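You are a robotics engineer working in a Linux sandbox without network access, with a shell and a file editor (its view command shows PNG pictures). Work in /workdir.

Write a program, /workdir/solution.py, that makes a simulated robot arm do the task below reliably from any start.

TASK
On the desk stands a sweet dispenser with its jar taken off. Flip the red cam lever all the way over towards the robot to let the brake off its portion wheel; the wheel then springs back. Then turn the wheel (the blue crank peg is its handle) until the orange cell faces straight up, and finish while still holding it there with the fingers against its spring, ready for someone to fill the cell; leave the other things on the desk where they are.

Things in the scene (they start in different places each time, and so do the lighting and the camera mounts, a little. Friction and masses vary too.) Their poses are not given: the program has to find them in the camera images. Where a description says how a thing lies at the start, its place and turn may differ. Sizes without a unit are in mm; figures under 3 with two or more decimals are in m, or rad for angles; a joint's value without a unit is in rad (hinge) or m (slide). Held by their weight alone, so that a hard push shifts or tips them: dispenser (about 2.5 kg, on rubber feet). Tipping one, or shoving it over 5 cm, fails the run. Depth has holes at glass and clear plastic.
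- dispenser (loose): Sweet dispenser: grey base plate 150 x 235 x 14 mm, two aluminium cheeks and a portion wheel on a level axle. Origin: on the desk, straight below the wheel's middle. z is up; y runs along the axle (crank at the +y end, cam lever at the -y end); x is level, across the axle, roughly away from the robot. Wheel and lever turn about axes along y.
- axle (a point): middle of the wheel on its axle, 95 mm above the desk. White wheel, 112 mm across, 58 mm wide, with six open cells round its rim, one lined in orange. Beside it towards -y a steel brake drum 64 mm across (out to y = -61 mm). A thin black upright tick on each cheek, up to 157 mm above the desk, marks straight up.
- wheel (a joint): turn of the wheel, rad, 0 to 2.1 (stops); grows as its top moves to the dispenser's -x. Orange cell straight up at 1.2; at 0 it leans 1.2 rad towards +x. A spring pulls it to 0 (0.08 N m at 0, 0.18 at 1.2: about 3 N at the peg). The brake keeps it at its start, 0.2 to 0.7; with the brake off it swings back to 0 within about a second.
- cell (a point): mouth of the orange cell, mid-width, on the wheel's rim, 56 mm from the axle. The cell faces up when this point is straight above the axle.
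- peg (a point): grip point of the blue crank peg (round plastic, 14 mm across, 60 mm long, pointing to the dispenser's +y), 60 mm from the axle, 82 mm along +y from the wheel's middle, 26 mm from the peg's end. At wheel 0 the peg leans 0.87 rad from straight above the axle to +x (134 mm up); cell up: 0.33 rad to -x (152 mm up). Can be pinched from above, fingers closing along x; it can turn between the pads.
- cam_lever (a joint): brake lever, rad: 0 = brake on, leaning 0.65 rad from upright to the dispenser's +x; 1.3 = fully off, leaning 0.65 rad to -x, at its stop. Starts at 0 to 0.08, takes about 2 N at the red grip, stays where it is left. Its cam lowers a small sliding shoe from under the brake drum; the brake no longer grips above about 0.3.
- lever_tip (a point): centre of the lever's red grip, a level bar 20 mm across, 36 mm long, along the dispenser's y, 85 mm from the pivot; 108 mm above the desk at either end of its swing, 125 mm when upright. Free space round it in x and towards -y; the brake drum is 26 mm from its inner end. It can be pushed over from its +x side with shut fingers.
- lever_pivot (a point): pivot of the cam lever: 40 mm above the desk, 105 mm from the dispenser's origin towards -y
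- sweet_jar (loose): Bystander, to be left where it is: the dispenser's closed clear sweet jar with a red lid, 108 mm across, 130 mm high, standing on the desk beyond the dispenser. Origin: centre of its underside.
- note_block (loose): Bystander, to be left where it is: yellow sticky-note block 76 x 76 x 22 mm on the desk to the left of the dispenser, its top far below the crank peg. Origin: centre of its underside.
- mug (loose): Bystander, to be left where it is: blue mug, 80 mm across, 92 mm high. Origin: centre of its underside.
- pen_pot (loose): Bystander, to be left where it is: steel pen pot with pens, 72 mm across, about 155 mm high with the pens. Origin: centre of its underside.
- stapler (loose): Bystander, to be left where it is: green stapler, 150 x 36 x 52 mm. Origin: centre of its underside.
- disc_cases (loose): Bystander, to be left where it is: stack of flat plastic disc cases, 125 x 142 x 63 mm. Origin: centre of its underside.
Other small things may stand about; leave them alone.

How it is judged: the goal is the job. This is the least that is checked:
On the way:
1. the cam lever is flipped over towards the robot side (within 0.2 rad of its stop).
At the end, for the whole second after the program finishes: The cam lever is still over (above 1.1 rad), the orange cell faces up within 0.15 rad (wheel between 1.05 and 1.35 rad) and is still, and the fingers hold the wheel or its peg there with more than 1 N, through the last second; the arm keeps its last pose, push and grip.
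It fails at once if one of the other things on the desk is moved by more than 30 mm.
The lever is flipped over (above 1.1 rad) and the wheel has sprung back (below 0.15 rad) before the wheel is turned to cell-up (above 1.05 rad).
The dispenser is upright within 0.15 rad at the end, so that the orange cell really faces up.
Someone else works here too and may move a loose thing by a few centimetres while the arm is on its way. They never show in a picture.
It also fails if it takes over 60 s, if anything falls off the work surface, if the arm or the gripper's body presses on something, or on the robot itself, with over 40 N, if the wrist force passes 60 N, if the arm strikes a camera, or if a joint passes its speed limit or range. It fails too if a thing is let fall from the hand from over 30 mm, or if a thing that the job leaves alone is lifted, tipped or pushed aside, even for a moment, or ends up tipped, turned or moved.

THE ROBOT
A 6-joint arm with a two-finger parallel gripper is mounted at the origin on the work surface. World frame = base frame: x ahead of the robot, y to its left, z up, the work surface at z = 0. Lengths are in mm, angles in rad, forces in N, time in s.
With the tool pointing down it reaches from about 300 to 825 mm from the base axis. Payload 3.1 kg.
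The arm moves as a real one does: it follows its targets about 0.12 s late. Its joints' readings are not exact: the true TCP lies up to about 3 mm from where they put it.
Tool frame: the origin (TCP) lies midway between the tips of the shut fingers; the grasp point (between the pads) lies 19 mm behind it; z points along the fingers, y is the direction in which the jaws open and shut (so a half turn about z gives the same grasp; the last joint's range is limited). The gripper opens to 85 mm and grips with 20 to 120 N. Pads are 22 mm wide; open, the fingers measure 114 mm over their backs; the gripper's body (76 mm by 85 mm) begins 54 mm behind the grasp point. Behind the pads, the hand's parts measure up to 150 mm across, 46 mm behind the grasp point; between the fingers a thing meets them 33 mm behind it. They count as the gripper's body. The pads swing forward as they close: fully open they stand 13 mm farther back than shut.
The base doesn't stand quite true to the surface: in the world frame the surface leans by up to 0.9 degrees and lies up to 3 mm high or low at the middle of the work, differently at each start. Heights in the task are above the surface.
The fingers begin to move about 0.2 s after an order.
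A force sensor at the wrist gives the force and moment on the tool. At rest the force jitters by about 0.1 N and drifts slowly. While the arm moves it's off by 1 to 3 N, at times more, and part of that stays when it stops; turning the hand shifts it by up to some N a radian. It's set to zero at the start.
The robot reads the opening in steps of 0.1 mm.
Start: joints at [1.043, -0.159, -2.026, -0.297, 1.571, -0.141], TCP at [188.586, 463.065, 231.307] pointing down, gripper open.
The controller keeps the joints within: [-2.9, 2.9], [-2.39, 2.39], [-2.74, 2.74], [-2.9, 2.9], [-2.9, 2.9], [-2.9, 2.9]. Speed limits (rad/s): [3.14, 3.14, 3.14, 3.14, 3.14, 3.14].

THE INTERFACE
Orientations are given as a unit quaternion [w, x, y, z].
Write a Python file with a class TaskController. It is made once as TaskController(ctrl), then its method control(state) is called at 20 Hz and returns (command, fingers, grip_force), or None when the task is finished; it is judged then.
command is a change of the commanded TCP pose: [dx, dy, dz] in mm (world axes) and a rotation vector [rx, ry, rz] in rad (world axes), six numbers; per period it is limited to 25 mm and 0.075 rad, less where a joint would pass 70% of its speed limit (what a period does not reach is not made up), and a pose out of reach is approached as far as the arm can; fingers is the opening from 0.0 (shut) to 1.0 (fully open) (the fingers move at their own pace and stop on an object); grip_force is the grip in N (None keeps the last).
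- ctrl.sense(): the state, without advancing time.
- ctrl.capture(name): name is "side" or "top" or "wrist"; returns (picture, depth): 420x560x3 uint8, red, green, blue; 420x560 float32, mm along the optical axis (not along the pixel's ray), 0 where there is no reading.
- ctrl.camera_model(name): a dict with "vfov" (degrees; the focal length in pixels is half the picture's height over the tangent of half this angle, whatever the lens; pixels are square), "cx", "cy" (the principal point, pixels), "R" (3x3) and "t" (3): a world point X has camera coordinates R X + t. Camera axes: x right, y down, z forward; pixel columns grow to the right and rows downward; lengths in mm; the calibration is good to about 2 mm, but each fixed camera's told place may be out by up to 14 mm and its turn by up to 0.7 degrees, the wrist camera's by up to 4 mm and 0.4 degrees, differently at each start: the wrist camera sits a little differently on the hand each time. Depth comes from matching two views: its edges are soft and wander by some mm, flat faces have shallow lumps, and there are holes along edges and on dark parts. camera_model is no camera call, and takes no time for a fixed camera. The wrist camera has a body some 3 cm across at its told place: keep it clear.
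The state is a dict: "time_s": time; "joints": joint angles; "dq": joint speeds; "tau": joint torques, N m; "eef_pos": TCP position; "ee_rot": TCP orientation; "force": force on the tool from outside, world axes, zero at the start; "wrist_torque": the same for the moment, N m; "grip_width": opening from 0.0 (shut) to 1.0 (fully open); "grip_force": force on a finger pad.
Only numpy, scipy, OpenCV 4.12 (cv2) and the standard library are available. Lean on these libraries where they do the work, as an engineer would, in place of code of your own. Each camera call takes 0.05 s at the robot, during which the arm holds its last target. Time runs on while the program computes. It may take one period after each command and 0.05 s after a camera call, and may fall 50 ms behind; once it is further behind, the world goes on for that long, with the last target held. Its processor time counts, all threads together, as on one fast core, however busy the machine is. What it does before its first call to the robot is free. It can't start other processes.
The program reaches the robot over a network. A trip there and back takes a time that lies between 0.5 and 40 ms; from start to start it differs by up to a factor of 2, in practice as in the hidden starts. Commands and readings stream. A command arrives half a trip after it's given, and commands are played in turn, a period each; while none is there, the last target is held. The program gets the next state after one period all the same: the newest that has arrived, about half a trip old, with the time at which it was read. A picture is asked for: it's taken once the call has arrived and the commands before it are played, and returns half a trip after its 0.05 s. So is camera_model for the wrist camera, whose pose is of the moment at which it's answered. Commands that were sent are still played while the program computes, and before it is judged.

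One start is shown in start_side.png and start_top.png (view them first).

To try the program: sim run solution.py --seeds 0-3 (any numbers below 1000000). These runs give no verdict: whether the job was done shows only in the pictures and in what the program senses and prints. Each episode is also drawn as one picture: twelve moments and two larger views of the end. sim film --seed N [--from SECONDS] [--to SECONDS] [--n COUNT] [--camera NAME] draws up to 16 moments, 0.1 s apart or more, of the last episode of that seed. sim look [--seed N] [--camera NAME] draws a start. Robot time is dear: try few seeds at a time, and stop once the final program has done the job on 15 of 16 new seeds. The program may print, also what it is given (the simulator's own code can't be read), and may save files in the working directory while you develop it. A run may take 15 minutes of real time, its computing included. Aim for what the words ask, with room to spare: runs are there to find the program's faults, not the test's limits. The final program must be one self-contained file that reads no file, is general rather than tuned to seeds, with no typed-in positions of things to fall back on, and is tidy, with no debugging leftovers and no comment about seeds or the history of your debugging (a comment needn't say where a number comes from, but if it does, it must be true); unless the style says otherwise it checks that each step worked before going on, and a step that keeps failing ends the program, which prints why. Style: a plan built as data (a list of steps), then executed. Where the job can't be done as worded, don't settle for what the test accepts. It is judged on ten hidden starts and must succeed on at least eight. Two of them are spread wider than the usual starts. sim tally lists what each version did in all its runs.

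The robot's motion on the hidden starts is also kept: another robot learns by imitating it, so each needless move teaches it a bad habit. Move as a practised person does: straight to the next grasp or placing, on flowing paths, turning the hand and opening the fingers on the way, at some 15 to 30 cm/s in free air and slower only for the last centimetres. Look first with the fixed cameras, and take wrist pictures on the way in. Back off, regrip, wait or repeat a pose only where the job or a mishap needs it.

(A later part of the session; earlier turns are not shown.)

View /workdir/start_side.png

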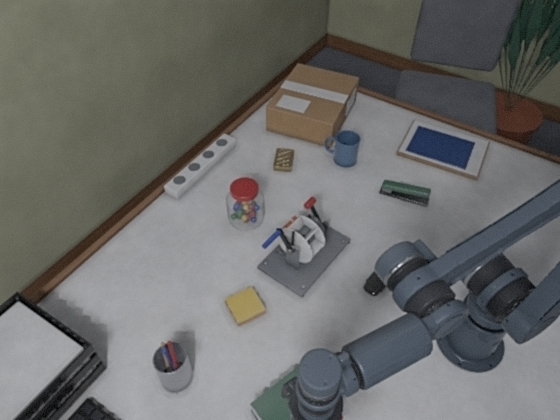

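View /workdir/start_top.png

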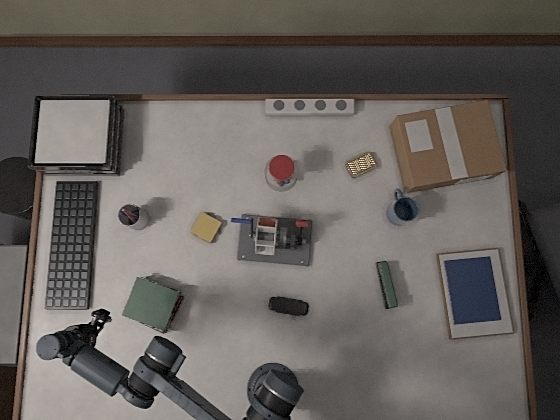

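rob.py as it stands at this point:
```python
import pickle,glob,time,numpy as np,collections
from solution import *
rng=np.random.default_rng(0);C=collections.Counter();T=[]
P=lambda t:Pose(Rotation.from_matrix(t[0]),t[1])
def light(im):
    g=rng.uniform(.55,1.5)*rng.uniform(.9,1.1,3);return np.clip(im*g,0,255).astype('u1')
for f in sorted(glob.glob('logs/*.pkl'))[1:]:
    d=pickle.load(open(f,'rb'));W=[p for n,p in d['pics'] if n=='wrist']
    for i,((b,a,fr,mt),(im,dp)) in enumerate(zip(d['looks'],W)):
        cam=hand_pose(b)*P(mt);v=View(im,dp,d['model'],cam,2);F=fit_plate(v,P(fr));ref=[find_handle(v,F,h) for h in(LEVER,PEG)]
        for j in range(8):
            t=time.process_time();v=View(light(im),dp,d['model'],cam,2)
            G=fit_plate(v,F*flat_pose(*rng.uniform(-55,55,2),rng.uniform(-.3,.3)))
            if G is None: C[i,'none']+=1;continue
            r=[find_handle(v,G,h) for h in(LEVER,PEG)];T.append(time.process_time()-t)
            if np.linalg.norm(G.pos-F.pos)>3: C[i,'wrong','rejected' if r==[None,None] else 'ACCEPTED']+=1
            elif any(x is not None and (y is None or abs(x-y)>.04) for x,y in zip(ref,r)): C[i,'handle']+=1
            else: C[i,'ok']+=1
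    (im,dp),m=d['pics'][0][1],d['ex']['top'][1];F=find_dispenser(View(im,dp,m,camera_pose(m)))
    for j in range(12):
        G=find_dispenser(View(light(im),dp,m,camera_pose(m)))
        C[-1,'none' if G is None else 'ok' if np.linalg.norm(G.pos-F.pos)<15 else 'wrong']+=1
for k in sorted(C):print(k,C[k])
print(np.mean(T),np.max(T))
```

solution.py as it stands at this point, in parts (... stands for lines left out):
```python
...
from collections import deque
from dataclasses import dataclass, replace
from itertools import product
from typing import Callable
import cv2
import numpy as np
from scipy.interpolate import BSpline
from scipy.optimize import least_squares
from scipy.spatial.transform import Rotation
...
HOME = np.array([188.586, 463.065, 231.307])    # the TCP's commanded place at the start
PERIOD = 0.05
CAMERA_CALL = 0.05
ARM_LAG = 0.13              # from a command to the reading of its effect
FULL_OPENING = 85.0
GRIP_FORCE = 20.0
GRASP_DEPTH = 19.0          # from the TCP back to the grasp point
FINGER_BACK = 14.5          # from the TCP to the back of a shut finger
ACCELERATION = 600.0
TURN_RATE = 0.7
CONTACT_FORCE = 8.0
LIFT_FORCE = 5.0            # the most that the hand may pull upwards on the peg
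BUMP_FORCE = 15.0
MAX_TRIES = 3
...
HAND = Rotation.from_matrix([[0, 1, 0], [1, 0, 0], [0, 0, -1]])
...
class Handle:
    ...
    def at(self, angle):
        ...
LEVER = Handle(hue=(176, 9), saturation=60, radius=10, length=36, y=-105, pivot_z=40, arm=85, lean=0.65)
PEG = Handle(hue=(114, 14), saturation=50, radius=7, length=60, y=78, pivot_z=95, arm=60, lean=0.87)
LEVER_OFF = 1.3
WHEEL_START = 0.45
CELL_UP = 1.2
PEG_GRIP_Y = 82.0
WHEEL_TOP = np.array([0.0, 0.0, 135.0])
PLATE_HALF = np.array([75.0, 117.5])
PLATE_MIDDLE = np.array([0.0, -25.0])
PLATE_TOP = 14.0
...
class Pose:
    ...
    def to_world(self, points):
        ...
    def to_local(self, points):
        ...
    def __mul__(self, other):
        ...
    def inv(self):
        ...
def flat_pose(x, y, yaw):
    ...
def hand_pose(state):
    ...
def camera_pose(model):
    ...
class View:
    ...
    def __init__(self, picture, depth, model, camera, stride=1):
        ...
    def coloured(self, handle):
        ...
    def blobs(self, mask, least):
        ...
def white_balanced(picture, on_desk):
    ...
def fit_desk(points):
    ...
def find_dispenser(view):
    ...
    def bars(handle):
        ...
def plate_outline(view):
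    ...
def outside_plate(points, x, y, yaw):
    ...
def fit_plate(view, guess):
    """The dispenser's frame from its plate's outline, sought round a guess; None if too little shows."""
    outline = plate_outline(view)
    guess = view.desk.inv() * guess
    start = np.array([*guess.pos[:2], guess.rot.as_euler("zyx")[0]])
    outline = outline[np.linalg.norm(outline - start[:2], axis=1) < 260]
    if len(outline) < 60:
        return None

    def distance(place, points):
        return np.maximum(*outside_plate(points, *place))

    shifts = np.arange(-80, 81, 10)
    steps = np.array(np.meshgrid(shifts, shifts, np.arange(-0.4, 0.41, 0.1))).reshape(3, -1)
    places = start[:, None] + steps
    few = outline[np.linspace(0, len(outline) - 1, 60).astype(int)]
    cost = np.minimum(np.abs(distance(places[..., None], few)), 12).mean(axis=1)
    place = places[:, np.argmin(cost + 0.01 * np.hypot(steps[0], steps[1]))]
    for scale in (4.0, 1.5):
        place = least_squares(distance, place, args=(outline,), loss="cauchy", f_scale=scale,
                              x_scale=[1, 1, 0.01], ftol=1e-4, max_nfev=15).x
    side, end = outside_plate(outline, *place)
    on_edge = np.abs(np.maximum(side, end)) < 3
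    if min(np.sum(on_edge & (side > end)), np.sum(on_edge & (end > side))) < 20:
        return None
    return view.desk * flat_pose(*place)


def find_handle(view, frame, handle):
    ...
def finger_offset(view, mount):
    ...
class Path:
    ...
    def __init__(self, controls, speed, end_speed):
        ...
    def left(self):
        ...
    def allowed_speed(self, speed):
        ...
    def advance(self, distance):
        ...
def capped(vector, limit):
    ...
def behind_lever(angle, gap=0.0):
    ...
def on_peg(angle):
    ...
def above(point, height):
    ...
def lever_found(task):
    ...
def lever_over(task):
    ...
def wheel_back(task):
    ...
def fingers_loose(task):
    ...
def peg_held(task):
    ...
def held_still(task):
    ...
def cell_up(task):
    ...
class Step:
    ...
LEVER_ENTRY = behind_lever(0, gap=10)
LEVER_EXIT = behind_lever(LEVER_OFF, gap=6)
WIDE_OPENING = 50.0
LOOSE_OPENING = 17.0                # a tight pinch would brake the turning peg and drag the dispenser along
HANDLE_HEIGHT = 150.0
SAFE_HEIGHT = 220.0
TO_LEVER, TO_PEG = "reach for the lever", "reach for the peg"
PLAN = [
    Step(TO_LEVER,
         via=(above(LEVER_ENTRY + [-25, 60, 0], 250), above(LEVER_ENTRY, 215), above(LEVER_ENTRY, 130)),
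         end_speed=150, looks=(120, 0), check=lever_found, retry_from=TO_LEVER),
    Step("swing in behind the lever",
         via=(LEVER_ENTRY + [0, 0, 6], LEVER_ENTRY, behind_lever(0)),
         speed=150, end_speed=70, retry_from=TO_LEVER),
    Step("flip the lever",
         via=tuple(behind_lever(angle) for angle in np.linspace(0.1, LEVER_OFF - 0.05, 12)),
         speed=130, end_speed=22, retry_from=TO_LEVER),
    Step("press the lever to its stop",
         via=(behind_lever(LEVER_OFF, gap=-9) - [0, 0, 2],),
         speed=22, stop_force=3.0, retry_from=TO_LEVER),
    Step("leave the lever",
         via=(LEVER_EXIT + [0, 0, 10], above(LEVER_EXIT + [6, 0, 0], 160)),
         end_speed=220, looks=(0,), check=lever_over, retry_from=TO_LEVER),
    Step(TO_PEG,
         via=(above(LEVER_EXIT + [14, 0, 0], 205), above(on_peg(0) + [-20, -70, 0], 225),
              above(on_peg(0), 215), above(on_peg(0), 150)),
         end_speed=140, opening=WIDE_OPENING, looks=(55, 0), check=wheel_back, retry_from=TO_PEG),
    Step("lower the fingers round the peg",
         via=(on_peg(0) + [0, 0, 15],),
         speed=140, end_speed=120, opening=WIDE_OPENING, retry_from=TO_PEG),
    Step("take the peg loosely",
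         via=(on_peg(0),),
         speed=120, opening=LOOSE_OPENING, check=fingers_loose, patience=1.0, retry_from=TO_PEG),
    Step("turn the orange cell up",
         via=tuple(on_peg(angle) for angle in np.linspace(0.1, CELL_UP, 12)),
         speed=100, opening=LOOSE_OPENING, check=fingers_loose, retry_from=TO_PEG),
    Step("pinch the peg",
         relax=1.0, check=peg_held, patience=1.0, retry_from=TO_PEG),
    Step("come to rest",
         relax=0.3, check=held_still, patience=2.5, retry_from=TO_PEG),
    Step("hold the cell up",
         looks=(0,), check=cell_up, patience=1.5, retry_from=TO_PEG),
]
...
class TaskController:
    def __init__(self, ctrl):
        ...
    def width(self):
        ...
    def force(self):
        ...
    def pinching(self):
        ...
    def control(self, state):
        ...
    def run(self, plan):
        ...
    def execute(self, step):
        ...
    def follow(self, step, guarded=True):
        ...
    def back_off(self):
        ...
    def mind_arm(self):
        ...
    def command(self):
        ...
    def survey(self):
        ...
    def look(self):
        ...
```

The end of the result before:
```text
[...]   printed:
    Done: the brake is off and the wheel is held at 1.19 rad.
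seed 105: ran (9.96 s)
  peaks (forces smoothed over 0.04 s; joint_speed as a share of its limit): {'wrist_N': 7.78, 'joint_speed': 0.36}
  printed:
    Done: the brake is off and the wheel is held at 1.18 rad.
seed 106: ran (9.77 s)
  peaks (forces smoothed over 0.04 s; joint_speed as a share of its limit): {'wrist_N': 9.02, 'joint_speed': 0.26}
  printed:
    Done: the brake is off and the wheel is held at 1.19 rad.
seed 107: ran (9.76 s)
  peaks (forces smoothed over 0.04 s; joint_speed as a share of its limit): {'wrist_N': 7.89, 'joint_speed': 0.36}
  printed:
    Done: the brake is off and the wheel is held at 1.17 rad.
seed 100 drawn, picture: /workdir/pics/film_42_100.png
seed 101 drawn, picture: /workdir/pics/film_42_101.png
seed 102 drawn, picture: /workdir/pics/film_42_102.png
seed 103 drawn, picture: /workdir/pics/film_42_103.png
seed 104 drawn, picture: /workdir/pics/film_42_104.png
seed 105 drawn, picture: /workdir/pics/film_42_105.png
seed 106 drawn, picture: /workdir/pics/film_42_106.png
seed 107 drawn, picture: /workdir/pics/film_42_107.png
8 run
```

```bash
cd /workdir; sim run solution.py --seeds 108-115 | grep -v drawn; sim tally; python3 - <<'E'
import cv2,glob,numpy as np
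o=[]
for s in range(100,116):
    im=cv2.imread(sorted(glob.glob(f'pics/film_*_{s}.png'))[-1])
    t=np.hstack([cv2.resize(im[675:,:600],(280,210))[:,45:235],cv2.resize(im[790:1010,720:1040],None,fx=210/220,fy=210/220)])
    cv2.putText(t,str(s),(4,18),0,.6,(0,255,255),2);o.append(t)
cv2.imwrite('b.png',np.vstack([np.hstack(o[i:i+4]) for i in range(0,16,4)]))
E
```

View /workdir/b.png

```text
seed 108: ran (10.06 s)
  peaks (forces smoothed over 0.04 s; joint_speed as a share of its limit): {'wrist_N': 8.18, 'joint_speed': 0.32}
  printed:
    Done: the brake is off and the wheel is held at 1.18 rad.
seed 109: ran (9.37 s)
  peaks (forces smoothed over 0.04 s; joint_speed as a share of its limit): {'wrist_N': 7.51, 'joint_speed': 0.29}
  printed:
    Done: the brake is off and the wheel is held at 1.19 rad.
seed 110: ran (9.97 s)
  peaks (forces smoothed over 0.04 s; joint_speed as a share of its limit): {'wrist_N': 8.25, 'joint_speed': 0.41}
  printed:
    Done: the brake is off and the wheel is held at 1.19 rad.
seed 111: ran (9.92 s)
  peaks (forces smoothed over 0.04 s; joint_speed as a share of its limit): {'wrist_N': 6.46, 'joint_speed': 0.35}
  printed:
    Done: the brake is off and the wheel is held at 1.18 rad.
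seed 112: ran (9.56 s)
  peaks (forces smoothed over 0.04 s; joint_speed as a share of its limit): {'wrist_N': 7.38, 'joint_speed': 0.26}
  printed:
    Done: the brake is off and the wheel is held at 1.18 rad.
seed 113: ran (11.82 s)
  peaks (forces smoothed over 0.04 s; joint_speed as a share of its limit): {'wrist_N': 9.69, 'joint_speed': 0.23}
  printed:
    Failed to reach for the lever: the lever is not in sight.
    Done: the brake is off and the wheel is held at 1.17 rad.
seed 114: ran (10.82 s)
  peaks (forces smoothed over 0.04 s; joint_speed as a share of its limit): {'wrist_N': 8.33, 'joint_speed': 0.41}
  printed:
    Done: the brake is off and the wheel is held at 1.17 rad.
seed 115: ran (9.86 s)
  peaks (forces smoothed over 0.04 s; joint_speed as a share of its limit): {'wrist_N': 7.05, 'joint_speed': 0.41}
  printed:
    Done: the brake is off and the wheel is held at 1.18 rad.
8 run
version 1, grab.py: 6 runs, on seeds 0-5; peak wrist force 0 N, highest fall 0 mm, largest shift of a thing to be left alone 0 mm
version 2, fly.py: 1 runs, on seeds 5; peak wrist force 5 N, highest fall 0 mm, largest shift of a thing to be left alone 0 mm
version 3, dev.py: 1 runs, on seeds 5; peak wrist force 17 N, highest fall 0 mm, largest shift of a thing to be left alone 0 mm
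version 4, dev.py: 6 runs, on seeds 0-5; peak wrist force 14 N, highest fall 0 mm, largest shift of a thing to be left alone 0 mm
version 5, dev.py: 7 runs, on seeds 1,6-11; peak wrist force 14 N, highest fall 0 mm, largest shift of a thing to be left alone 0 mm
version 6, i1.py: 1 runs, on seeds 12; peak wrist force 11 N, highest fall 0 mm, largest shift of a thing to be left alone 0 mm
version 7, i2.py: 1 runs, on seeds 13; peak wrist force 7 N, highest fall 0 mm, largest shift of a thing to be left alone 0 mm
version 8, dev.py: 3 runs, on seeds 1,6,14; peak wrist force 14 N, highest fall 0 mm, largest shift of a thing to be left alone 0 mm
version 9, dev.py: 4 runs, on seeds 1,6,12,14; peak wrist force 13 N, highest fall 0 mm, largest shift of a thing to be left alone 0 mm
version 10, dev.py: 4 runs, on seeds 1,6,12,14; peak wrist force 8 N, highest fall 0 mm, largest shift of a thing to be left alone 0 mm
version 11, solution.py as it stands: 16 runs, on seeds 100-115; peak wrist force 10 N, highest fall 0 mm, largest shift of a thing to be left alone 0 mm
```

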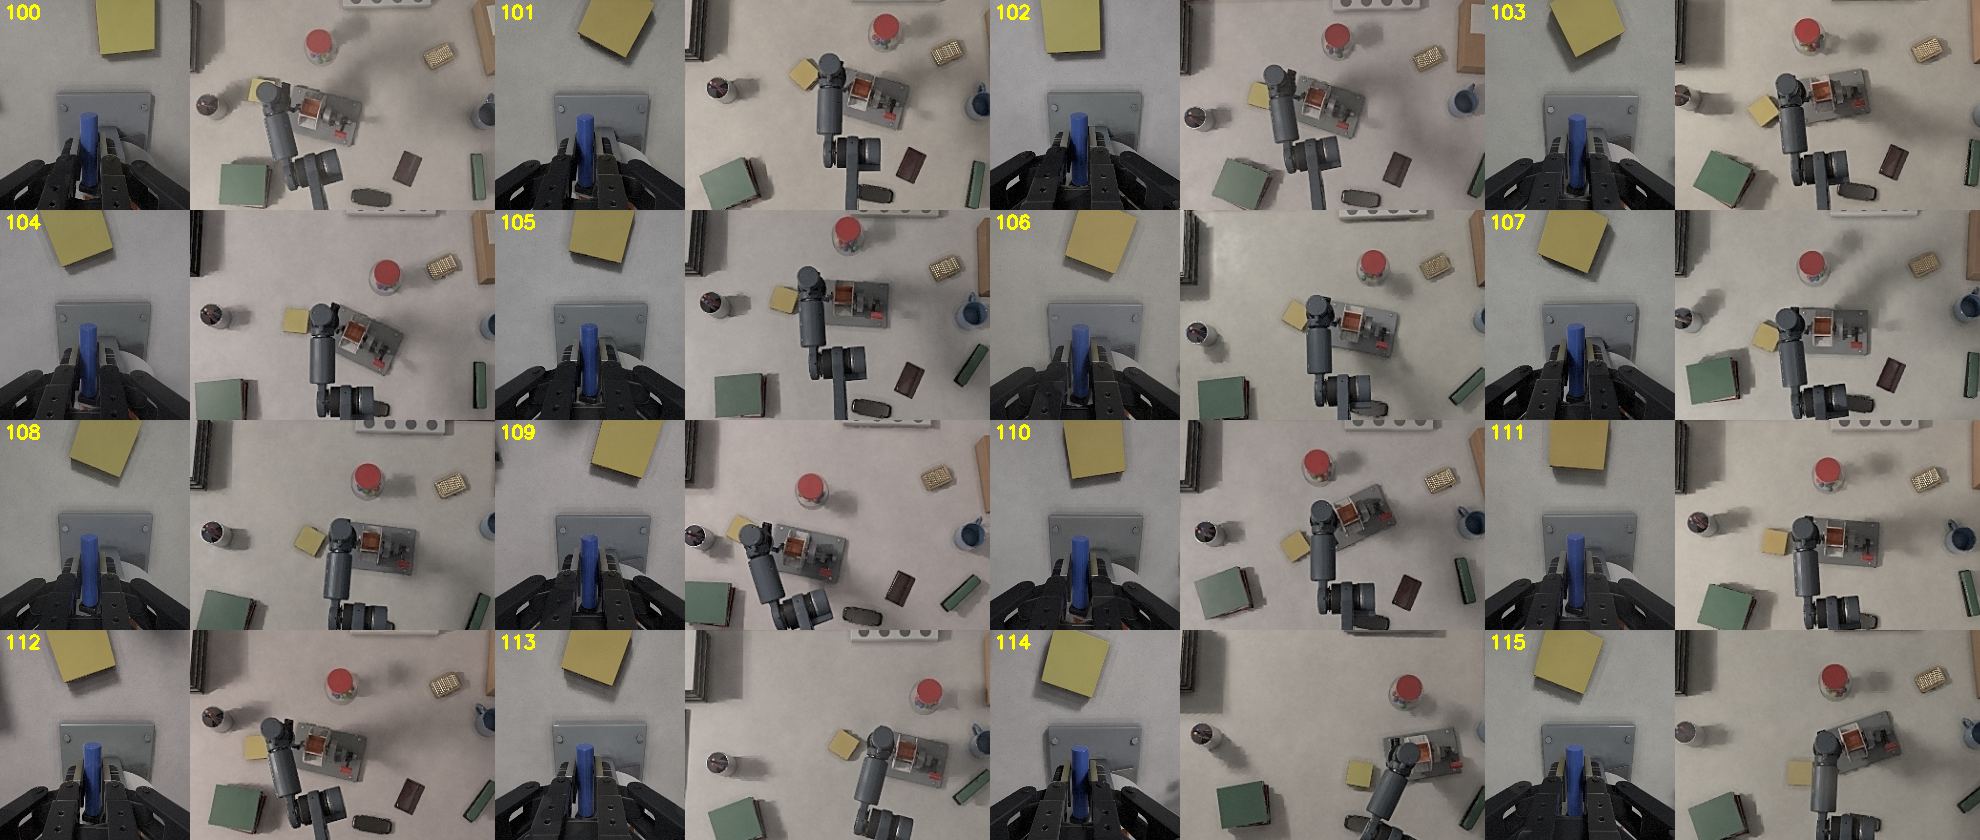

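```bash
cd /workdir; sim film --seed 113 --from 2.4 --to 5.4 --n 16 --camera wrist
```

```text
picture: /workdir/pics/part_1_113.png
```

View /workdir/pics/part_1_113.png

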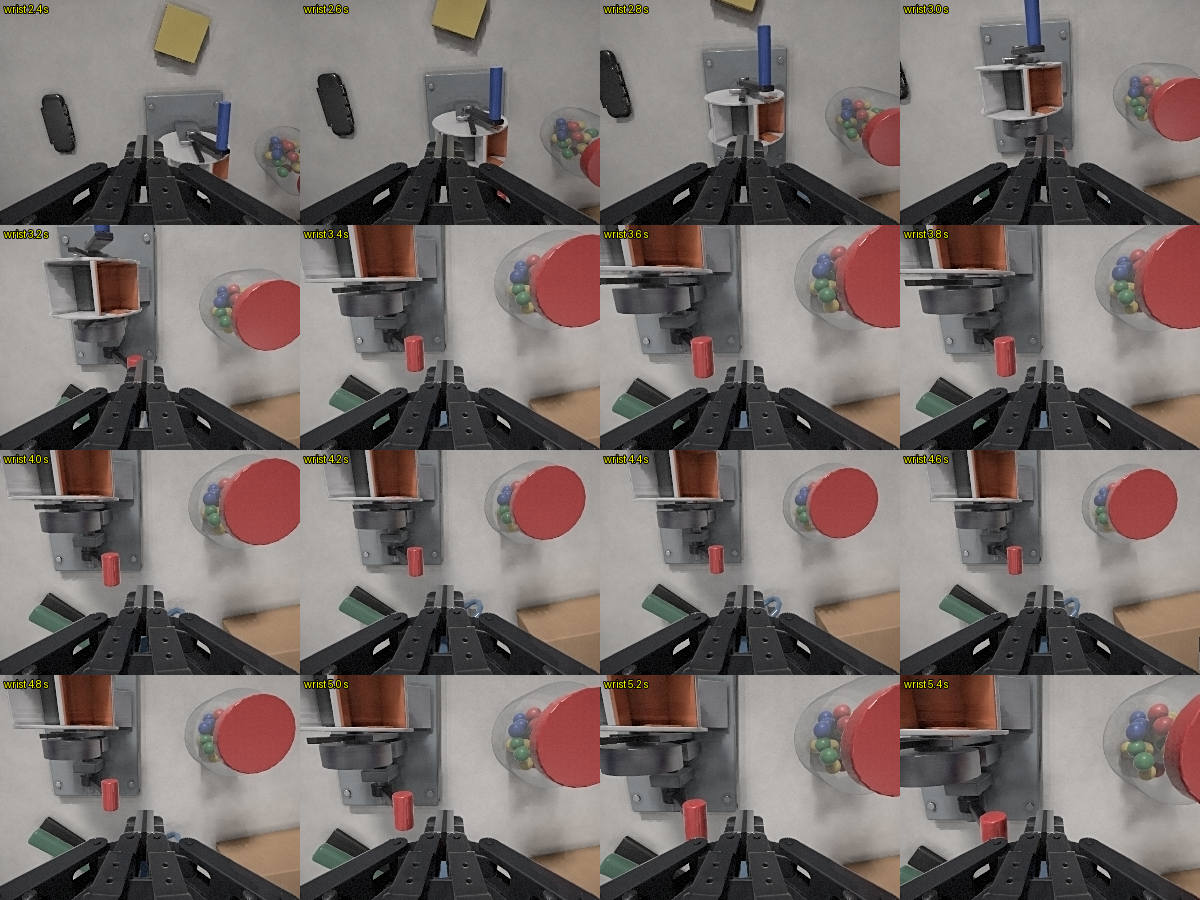

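```bash
cd /workdir; cat solution.py tail.txt > dev.py; sim run dev.py --seeds 113 | tee o.txt; k=$(grep -o "log [0-9]*" o.txt | cut -c5-); cat > t5.py <<'E'
import pickle,sys,numpy as np
from solution import *
np.set_printoptions(precision=3,suppress=True)
P=lambda t:Pose(Rotation.from_matrix(t[0]),t[1])
d=pickle.load(open('logs/%s.pkl'%sys.argv[1],'rb'));W=[p for n,p in d['pics'] if n=='wrist'];o=[]
for (b,a,fr,mt),(im,dp) in list(zip(d['looks'],W))[:4]:
    v=View(im,dp,d['model'],hand_pose(b)*P(mt),2);F=fit_plate(v,P(fr));ol=plate_outline(v)
    print(v.desk.rot.as_rotvec(),v.desk.pos,len(ol),F and (F.pos,F.rot.as_rotvec(),find_handle(v,F,LEVER)))
    g=v.desk.inv()*P(fr);s,e=outside_plate(ol,*g.pos[:2],g.rot.as_euler('zyx')[0]);ok=abs(np.maximum(s,e))<8;print('  ',(ok&(s>e)).sum(),(ok&(s<e)).sum())
    h=cv2.applyColorMap(np.clip(v.points[...,2]*8+60,0,255).astype('u1'),cv2.COLORMAP_TURBO);h[~v.valid]=0
    c=np.zeros((420,560,3),'u1');q=(ol-g.pos[:2]+[280,210]).astype(int);q=q[(q>=0).all(1)&(q<[560,420]).all(1)];c[419-q[:,1],q[:,0]]=255
    o.append(np.vstack([cv2.resize(h,None,fx=2,fy=2),c]))
cv2.imwrite('b.png',np.hstack(o))
E
python3 t5.py $k
```

View /workdir/b.png

```text
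seed 113: ran (11.92 s)
  peaks (forces smoothed over 0.04 s; joint_speed as a share of its limit): {'wrist_N': 9.69, 'joint_speed': 0.23}
  printed:
    survey [ 505. -137.    0.] [ 0.    0.   -0.26]
    2.90 reach for the lever tgt [ 40. -44. 210.] frame [ 502.2 -143.3    1.4] [-0.001 -0.005 -0.212] lev -0.02 wh 0.424
    3.46 reach for the lever tgt [  86. -105.  131.] frame [ 502.2 -143.3    1.4] [-0.001 -0.005 -0.212] lev None wh None
    Failed to reach for the lever: the lever is not in sight.
    4.36 reach for the lever tgt [  86. -105.  219.] frame [ 499.  -139.8    0.5] [-0.001 -0.005 -0.199] lev 0.093 wh None
    4.91 reach for the lever tgt [  86. -105.  134.] frame [ 498.9 -139.1    0.4] [-0.002 -0.005 -0.206] lev 0.091 wh None
    7.21 leave the lever tgt [ -15. -105.  158.] frame [ 496.6 -137.9    1.6] [-0.001 -0.004 -0.222] lev 1.29 wh None
    8.11 reach for the peg tgt [ 41.  67. 203.] frame [ 499.5 -138.     1.2] [-0.    -0.006 -0.223] lev None wh 0.013
    8.42 reach for the peg tgt [ 46.  82. 155.] frame [ 498.9 -139.4    1.8] [-0.    -0.006 -0.226] lev None wh 0.015
    10.47 hold the cell up tgt [-19.  81. 136.] frame [ 498.  -138.2    2.6] [-0.001 -0.006 -0.223] lev None wh 1.167
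    Done: the brake is off and the wheel is held at 1.17 rad.
    log 959 short [0. 0. 0.] force [ 2.5 -0.7  1.9] grip 23.0 13.1
seed 113 drawn, picture: /workdir/pics/film_51_113.png
1 run
[-0.001 -0.005  0.   ] [ 0.     0.    -0.919] 681 (array([ 499.867, -140.968,    1.852]), array([-0.001, -0.005, -0.212]), np.float64(-0.019709737971606467))
   348 129
[-0.002 -0.004  0.   ] [ 0.     0.    -2.049] 570 (array([ 485.589, -201.837,    0.446]), array([-0.001, -0.005, -0.203]), None)
   354 92
[-0.002 -0.005  0.   ] [ 0.     0.    -2.138] 563 (array([ 499.037, -139.789,    0.469]), array([-0.001, -0.005, -0.199]), np.float64(0.09277175097086321))
   316 93
[-0.002 -0.005  0.   ] [ 0.     0.    -2.145] 569 (array([ 498.936, -139.137,    0.393]), array([-0.002, -0.005, -0.206]), np.float64(0.09108796498971461))
   337 95
```

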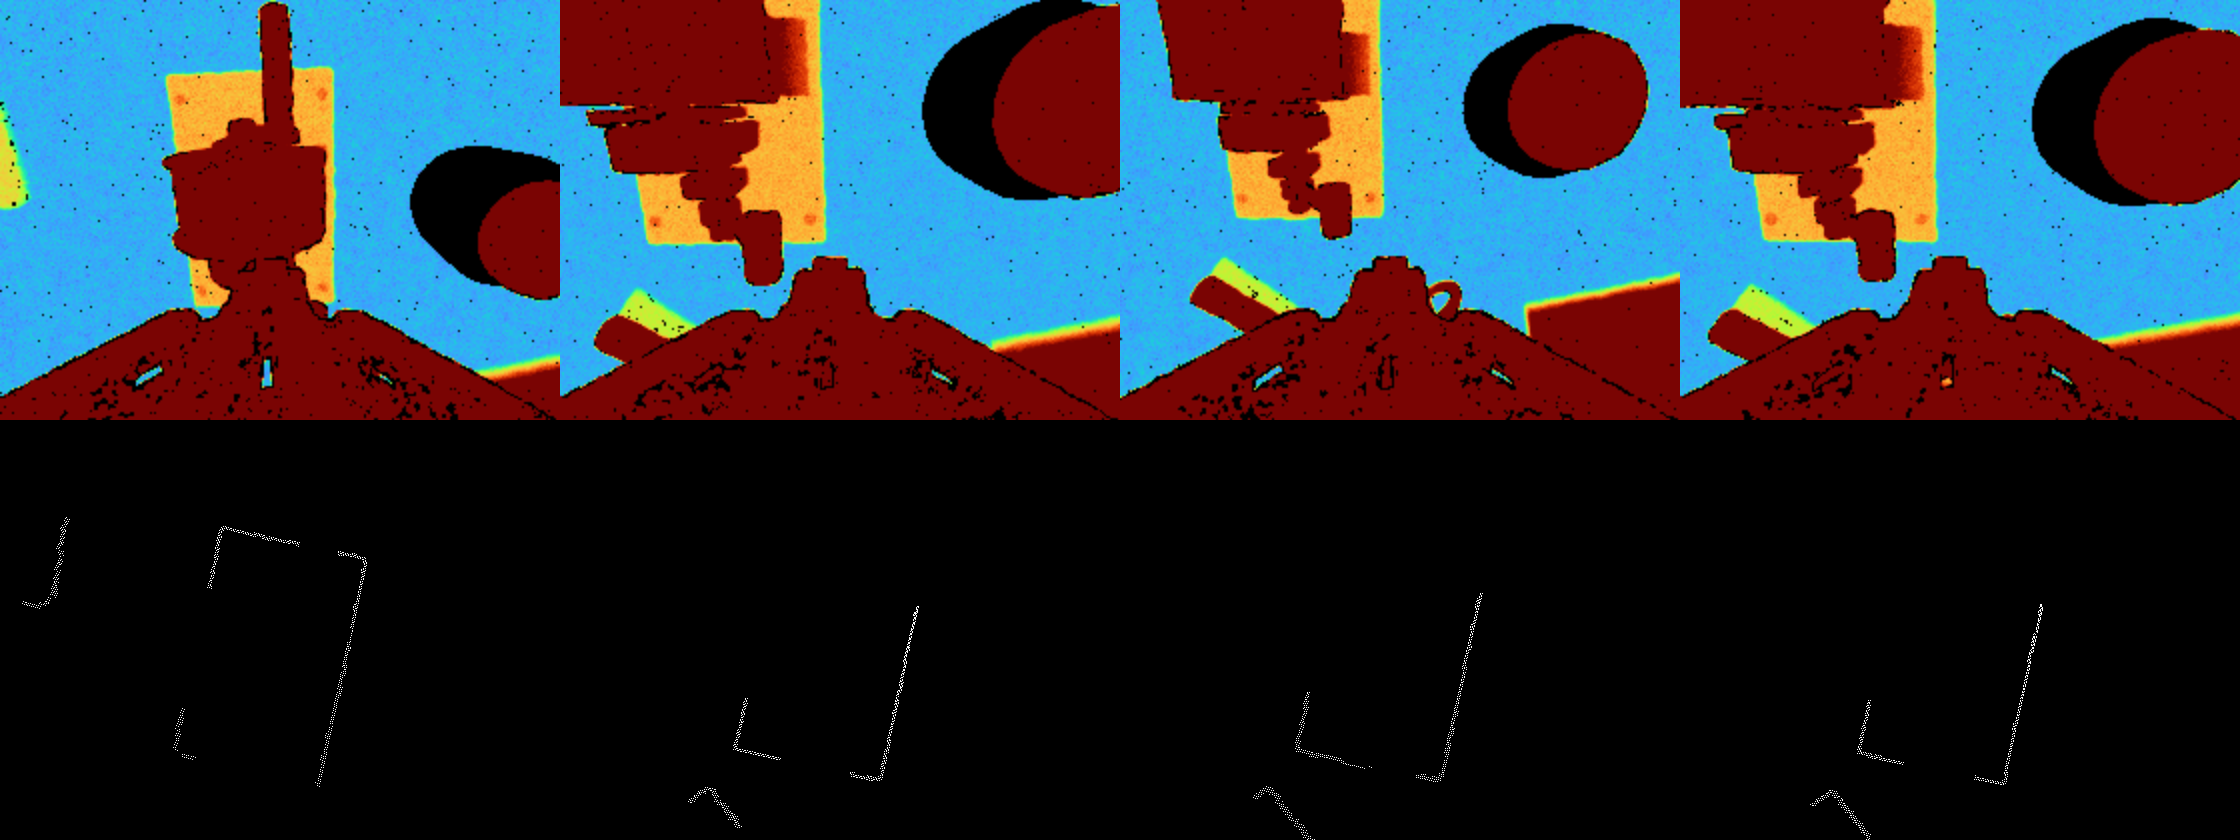

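```bash
cd /workdir; python3 - <<'E'
s=open('solution.py').read()
a=s.index("    shifts = np.arange(-80");b=s.index("    side, end = outside_plate(outline")
s=s[:a]+'''    def misfit(place, points, cap):
        return np.minimum(np.abs(distance(place, points)), cap).mean(axis=-1)

    def refined(place):
        for scale in (4.0, 1.5):
            place = least_squares(distance, place, args=(outline,), loss="cauchy", f_scale=scale,
                                  x_scale=[1, 1, 0.01], ftol=1e-4, max_nfev=15).x
        return place

    shifts = np.arange(-80, 81, 10)
    places = start[:, None] + np.reshape(np.meshgrid(shifts, shifts, np.arange(-0.4, 0.41, 0.1)), (3, -1))
    few = outline[np.linspace(0, len(outline) - 1, 60).astype(int)]
    likely = places[:, np.argsort(misfit(places[..., None], few, cap=12))[:100]]
    coarse = likely[:, np.argmin(misfit(likely[..., None], outline, cap=10))]
    place = min(refined(start), refined(coarse), key=lambda place: misfit(place, outline, cap=3))
'''+s[b:]
open('solution.py','w').write(s)
E
python3 t5.py 959; python3 rob.py
```

```text
[-0.001 -0.005  0.   ] [ 0.     0.    -0.919] 681 (array([ 499.867, -140.968,    1.852]), array([-0.001, -0.005, -0.212]), np.float64(-0.019709738313774094))
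   348 129
[-0.002 -0.004  0.   ] [ 0.     0.    -2.049] 570 (array([ 498.726, -138.806,    0.406]), array([-0.001, -0.005, -0.204]), np.float64(0.09217581715453949))
   354 92
[-0.002 -0.005  0.   ] [ 0.     0.    -2.138] 563 (array([ 499.037, -139.789,    0.469]), array([-0.001, -0.005, -0.199]), np.float64(0.09277175102597646))
   316 93
[-0.002 -0.005  0.   ] [ 0.     0.    -2.145] 569 (array([ 498.936, -139.137,    0.393]), array([-0.002, -0.005, -0.206]), np.float64(0.09108796498971461))
   337 95
(-1, 'ok') 288
(0, 'ok') 192
(1, 'ok') 191
(1, 'wrong', 'rejected') 1
(2, 'none') 1
(2, 'ok') 190
(2, 'wrong', 'rejected') 1
(3, 'ok') 192
(4, 'ok') 192
(5, 'ok') 192
(6, 'ok') 32
(7, 'ok') 32
(8, 'ok') 24
(9, 'ok') 24
(10, 'ok') 8
0.013612178365066853 0.017978406999999752
```

```bash
cd /workdir; sim run solution.py --seeds 200-215 | grep -v "drawn\|printed"; (cat solution.py tail.txt inj.txt; echo "INJ={1:(30,-28,-.12),4:(-28,25,.1)}") > i1.py; sim run i1.py --seeds 216; sim tally | tail -3; python3 - <<'E'
import cv2,glob,numpy as np
o=[]
for s in range(200,216):
    im=cv2.imread(sorted(glob.glob(f'pics/film_*_{s}.png'))[-1])
    t=np.hstack([cv2.resize(im[675:,:600],(280,210))[:,45:235],cv2.resize(im[790:1010,720:1040],None,fx=210/220,fy=210/220)])
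    cv2.putText(t,str(s),(4,18),0,.6,(0,255,255),2);o.append(t)
cv2.imwrite('b.png',np.vstack([np.hstack(o[i:i+4]) for i in range(0,16,4)]))
E
```

View /workdir/b.png

```text
seed 200: ran (9.91 s)
  peaks (forces smoothed over 0.04 s; joint_speed as a share of its limit): {'wrist_N': 9.12, 'joint_speed': 0.23}
    Done: the brake is off and the wheel is held at 1.18 rad.
seed 201: ran (9.92 s)
  peaks (forces smoothed over 0.04 s; joint_speed as a share of its limit): {'wrist_N': 7.56, 'joint_speed': 0.39}
    Done: the brake is off and the wheel is held at 1.18 rad.
seed 202: ran (10.21 s)
  peaks (forces smoothed over 0.04 s; joint_speed as a share of its limit): {'wrist_N': 8.44, 'joint_speed': 0.32}
    Done: the brake is off and the wheel is held at 1.18 rad.
seed 203: ran (9.92 s)
  peaks (forces smoothed over 0.04 s; joint_speed as a share of its limit): {'wrist_N': 7.48, 'joint_speed': 0.23}
    Done: the brake is off and the wheel is held at 1.19 rad.
seed 204: ran (9.76 s)
  peaks (forces smoothed over 0.04 s; joint_speed as a share of its limit): {'wrist_N': 8.34, 'joint_speed': 0.39}
    Done: the brake is off and the wheel is held at 1.19 rad.
seed 205: ran (9.96 s)
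  peaks (forces smoothed over 0.04 s; joint_speed as a share of its limit): {'wrist_N': 7.45, 'joint_speed': 0.24}
    Done: the brake is off and the wheel is held at 1.18 rad.
seed 206: ran (10.32 s)
  peaks (forces smoothed over 0.04 s; joint_speed as a share of its limit): {'wrist_N': 7.64, 'joint_speed': 0.37}
    Done: the brake is off and the wheel is held at 1.18 rad.
seed 207: ran (10.02 s)
  peaks (forces smoothed over 0.04 s; joint_speed as a share of its limit): {'wrist_N': 8.87, 'joint_speed': 0.24}
    Done: the brake is off and the wheel is held at 1.18 rad.
seed 208: ran (9.37 s)
  peaks (forces smoothed over 0.04 s; joint_speed as a share of its limit): {'wrist_N': 7.14, 'joint_speed': 0.4}
    Done: the brake is off and the wheel is held at 1.18 rad.
seed 209: ran (9.77 s)
  peaks (forces smoothed over 0.04 s; joint_speed as a share of its limit): {'wrist_N': 8.04, 'joint_speed': 0.26}
    Done: the brake is off and the wheel is held at 1.18 rad.
seed 210: ran (9.92 s)
  peaks (forces smoothed over 0.04 s; joint_speed as a share of its limit): {'wrist_N': 7.81, 'joint_speed': 0.27}
    Done: the brake is off and the wheel is held at 1.17 rad.
seed 211: ran (9.87 s)
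  peaks (forces smoothed over 0.04 s; joint_speed as a share of its limit): {'wrist_N': 10.11, 'joint_speed': 0.38}
    Done: the brake is off and the wheel is held at 1.18 rad.
seed 212: ran (10.12 s)
  peaks (forces smoothed over 0.04 s; joint_speed as a share of its limit): {'wrist_N': 7.97, 'joint_speed': 0.37}
    Done: the brake is off and the wheel is held at 1.18 rad.
seed 213: ran (9.77 s)
  peaks (forces smoothed over 0.04 s; joint_speed as a share of its limit): {'wrist_N': 8.72, 'joint_speed': 0.41}
    Done: the brake is off and the wheel is held at 1.19 rad.
seed 214: ran (9.87 s)
  peaks (forces smoothed over 0.04 s; joint_speed as a share of its limit): {'wrist_N': 7.48, 'joint_speed': 0.41}
    Done: the brake is off and the wheel is held at 1.17 rad.
seed 215: ran (10.46 s)
  peaks (forces smoothed over 0.04 s; joint_speed as a share of its limit): {'wrist_N': 8.84, 'joint_speed': 0.42}
    Done: the brake is off and the wheel is held at 1.19 rad.
16 run
seed 216: ran (11.37 s)
  peaks (forces smoothed over 0.04 s; joint_speed as a share of its limit): {'wrist_N': 7.84, 'joint_speed': 0.41}
  printed:
    survey [585. -66.   0.] [0.   0.   0.22]
    2.86 reach for the lever tgt [ 56. -43. 208.] frame [596.4 -76.6   1. ] [-0.013  0.005  0.252] lev None wh 0.509
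    inject (30, -28, -0.12)
    3.46 reach for the lever tgt [  86. -105.  133.] frame [592.  -75.7  -0.2] [-0.012  0.006  0.261] lev 0.091 wh None
    6.16 leave the lever tgt [ -15. -105.  158.] frame [590.  -74.5  -0.2] [-0.013  0.006  0.236] lev 1.289 wh None
    7.06 reach for the peg tgt [ 41.  67. 203.] frame [592.1 -74.8   0.9] [-0.013  0.004  0.245] lev None wh -0.003
    inject (-28, 25, 0.1)
    7.42 reach for the peg tgt [ 46.  82. 155.] frame [592.9 -74.8   1.4] [-0.013  0.005  0.244] lev None wh 0.014
    9.92 hold the cell up tgt [-19.  84. 136.] frame [591.  -74.7   1.4] [-0.013  0.005  0.243] lev None wh 1.173
    Done: the brake is off and the wheel is held at 1.17 rad.
    log 917 short [0.05 0.01 0.04] force [2.4 0.9 2. ] grip 23.0 13.1
seed 216 drawn, picture: /workdir/pics/film_68_216.png
1 run
version 12, dev.py: 1 runs, on seeds 113; peak wrist force 10 N, highest fall 0 mm, largest shift of a thing to be left alone 0 mm
version 13, solution.py as it stands: 16 runs, on seeds 200-215; peak wrist force 10 N, highest fall 0 mm, largest shift of a thing to be left alone 0 mm
version 14, i1.py: 1 runs, on seeds 216; peak wrist force 8 N, highest fall 0 mm, largest shift of a thing to be left alone 0 mm
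```

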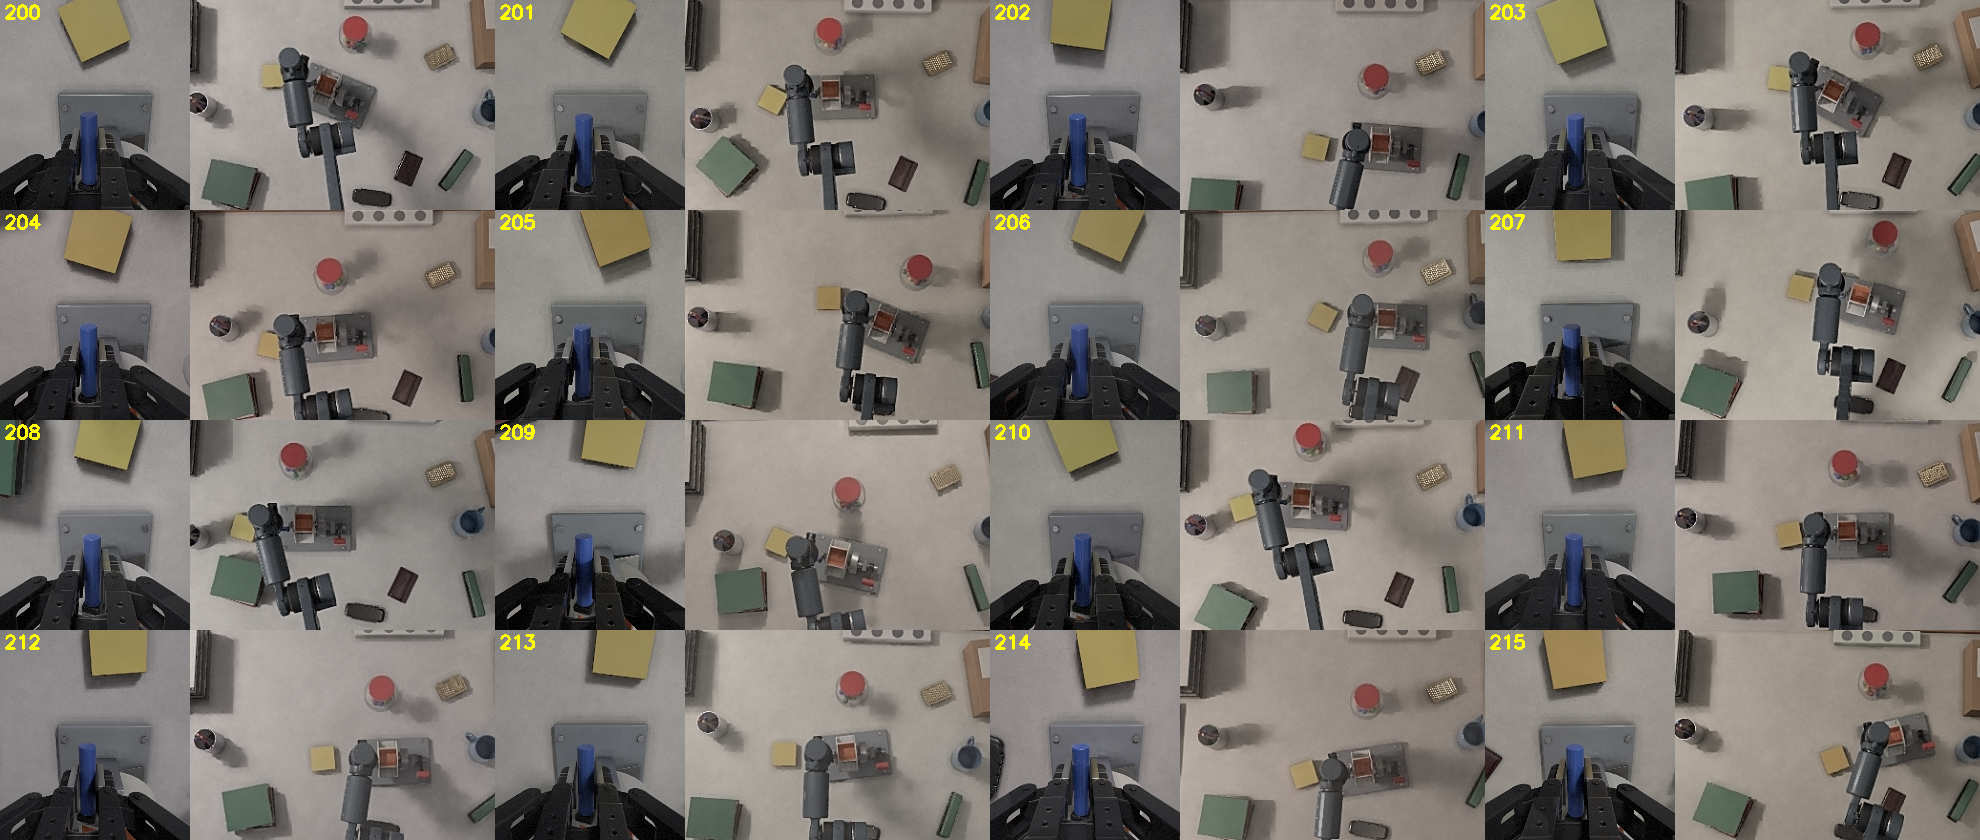

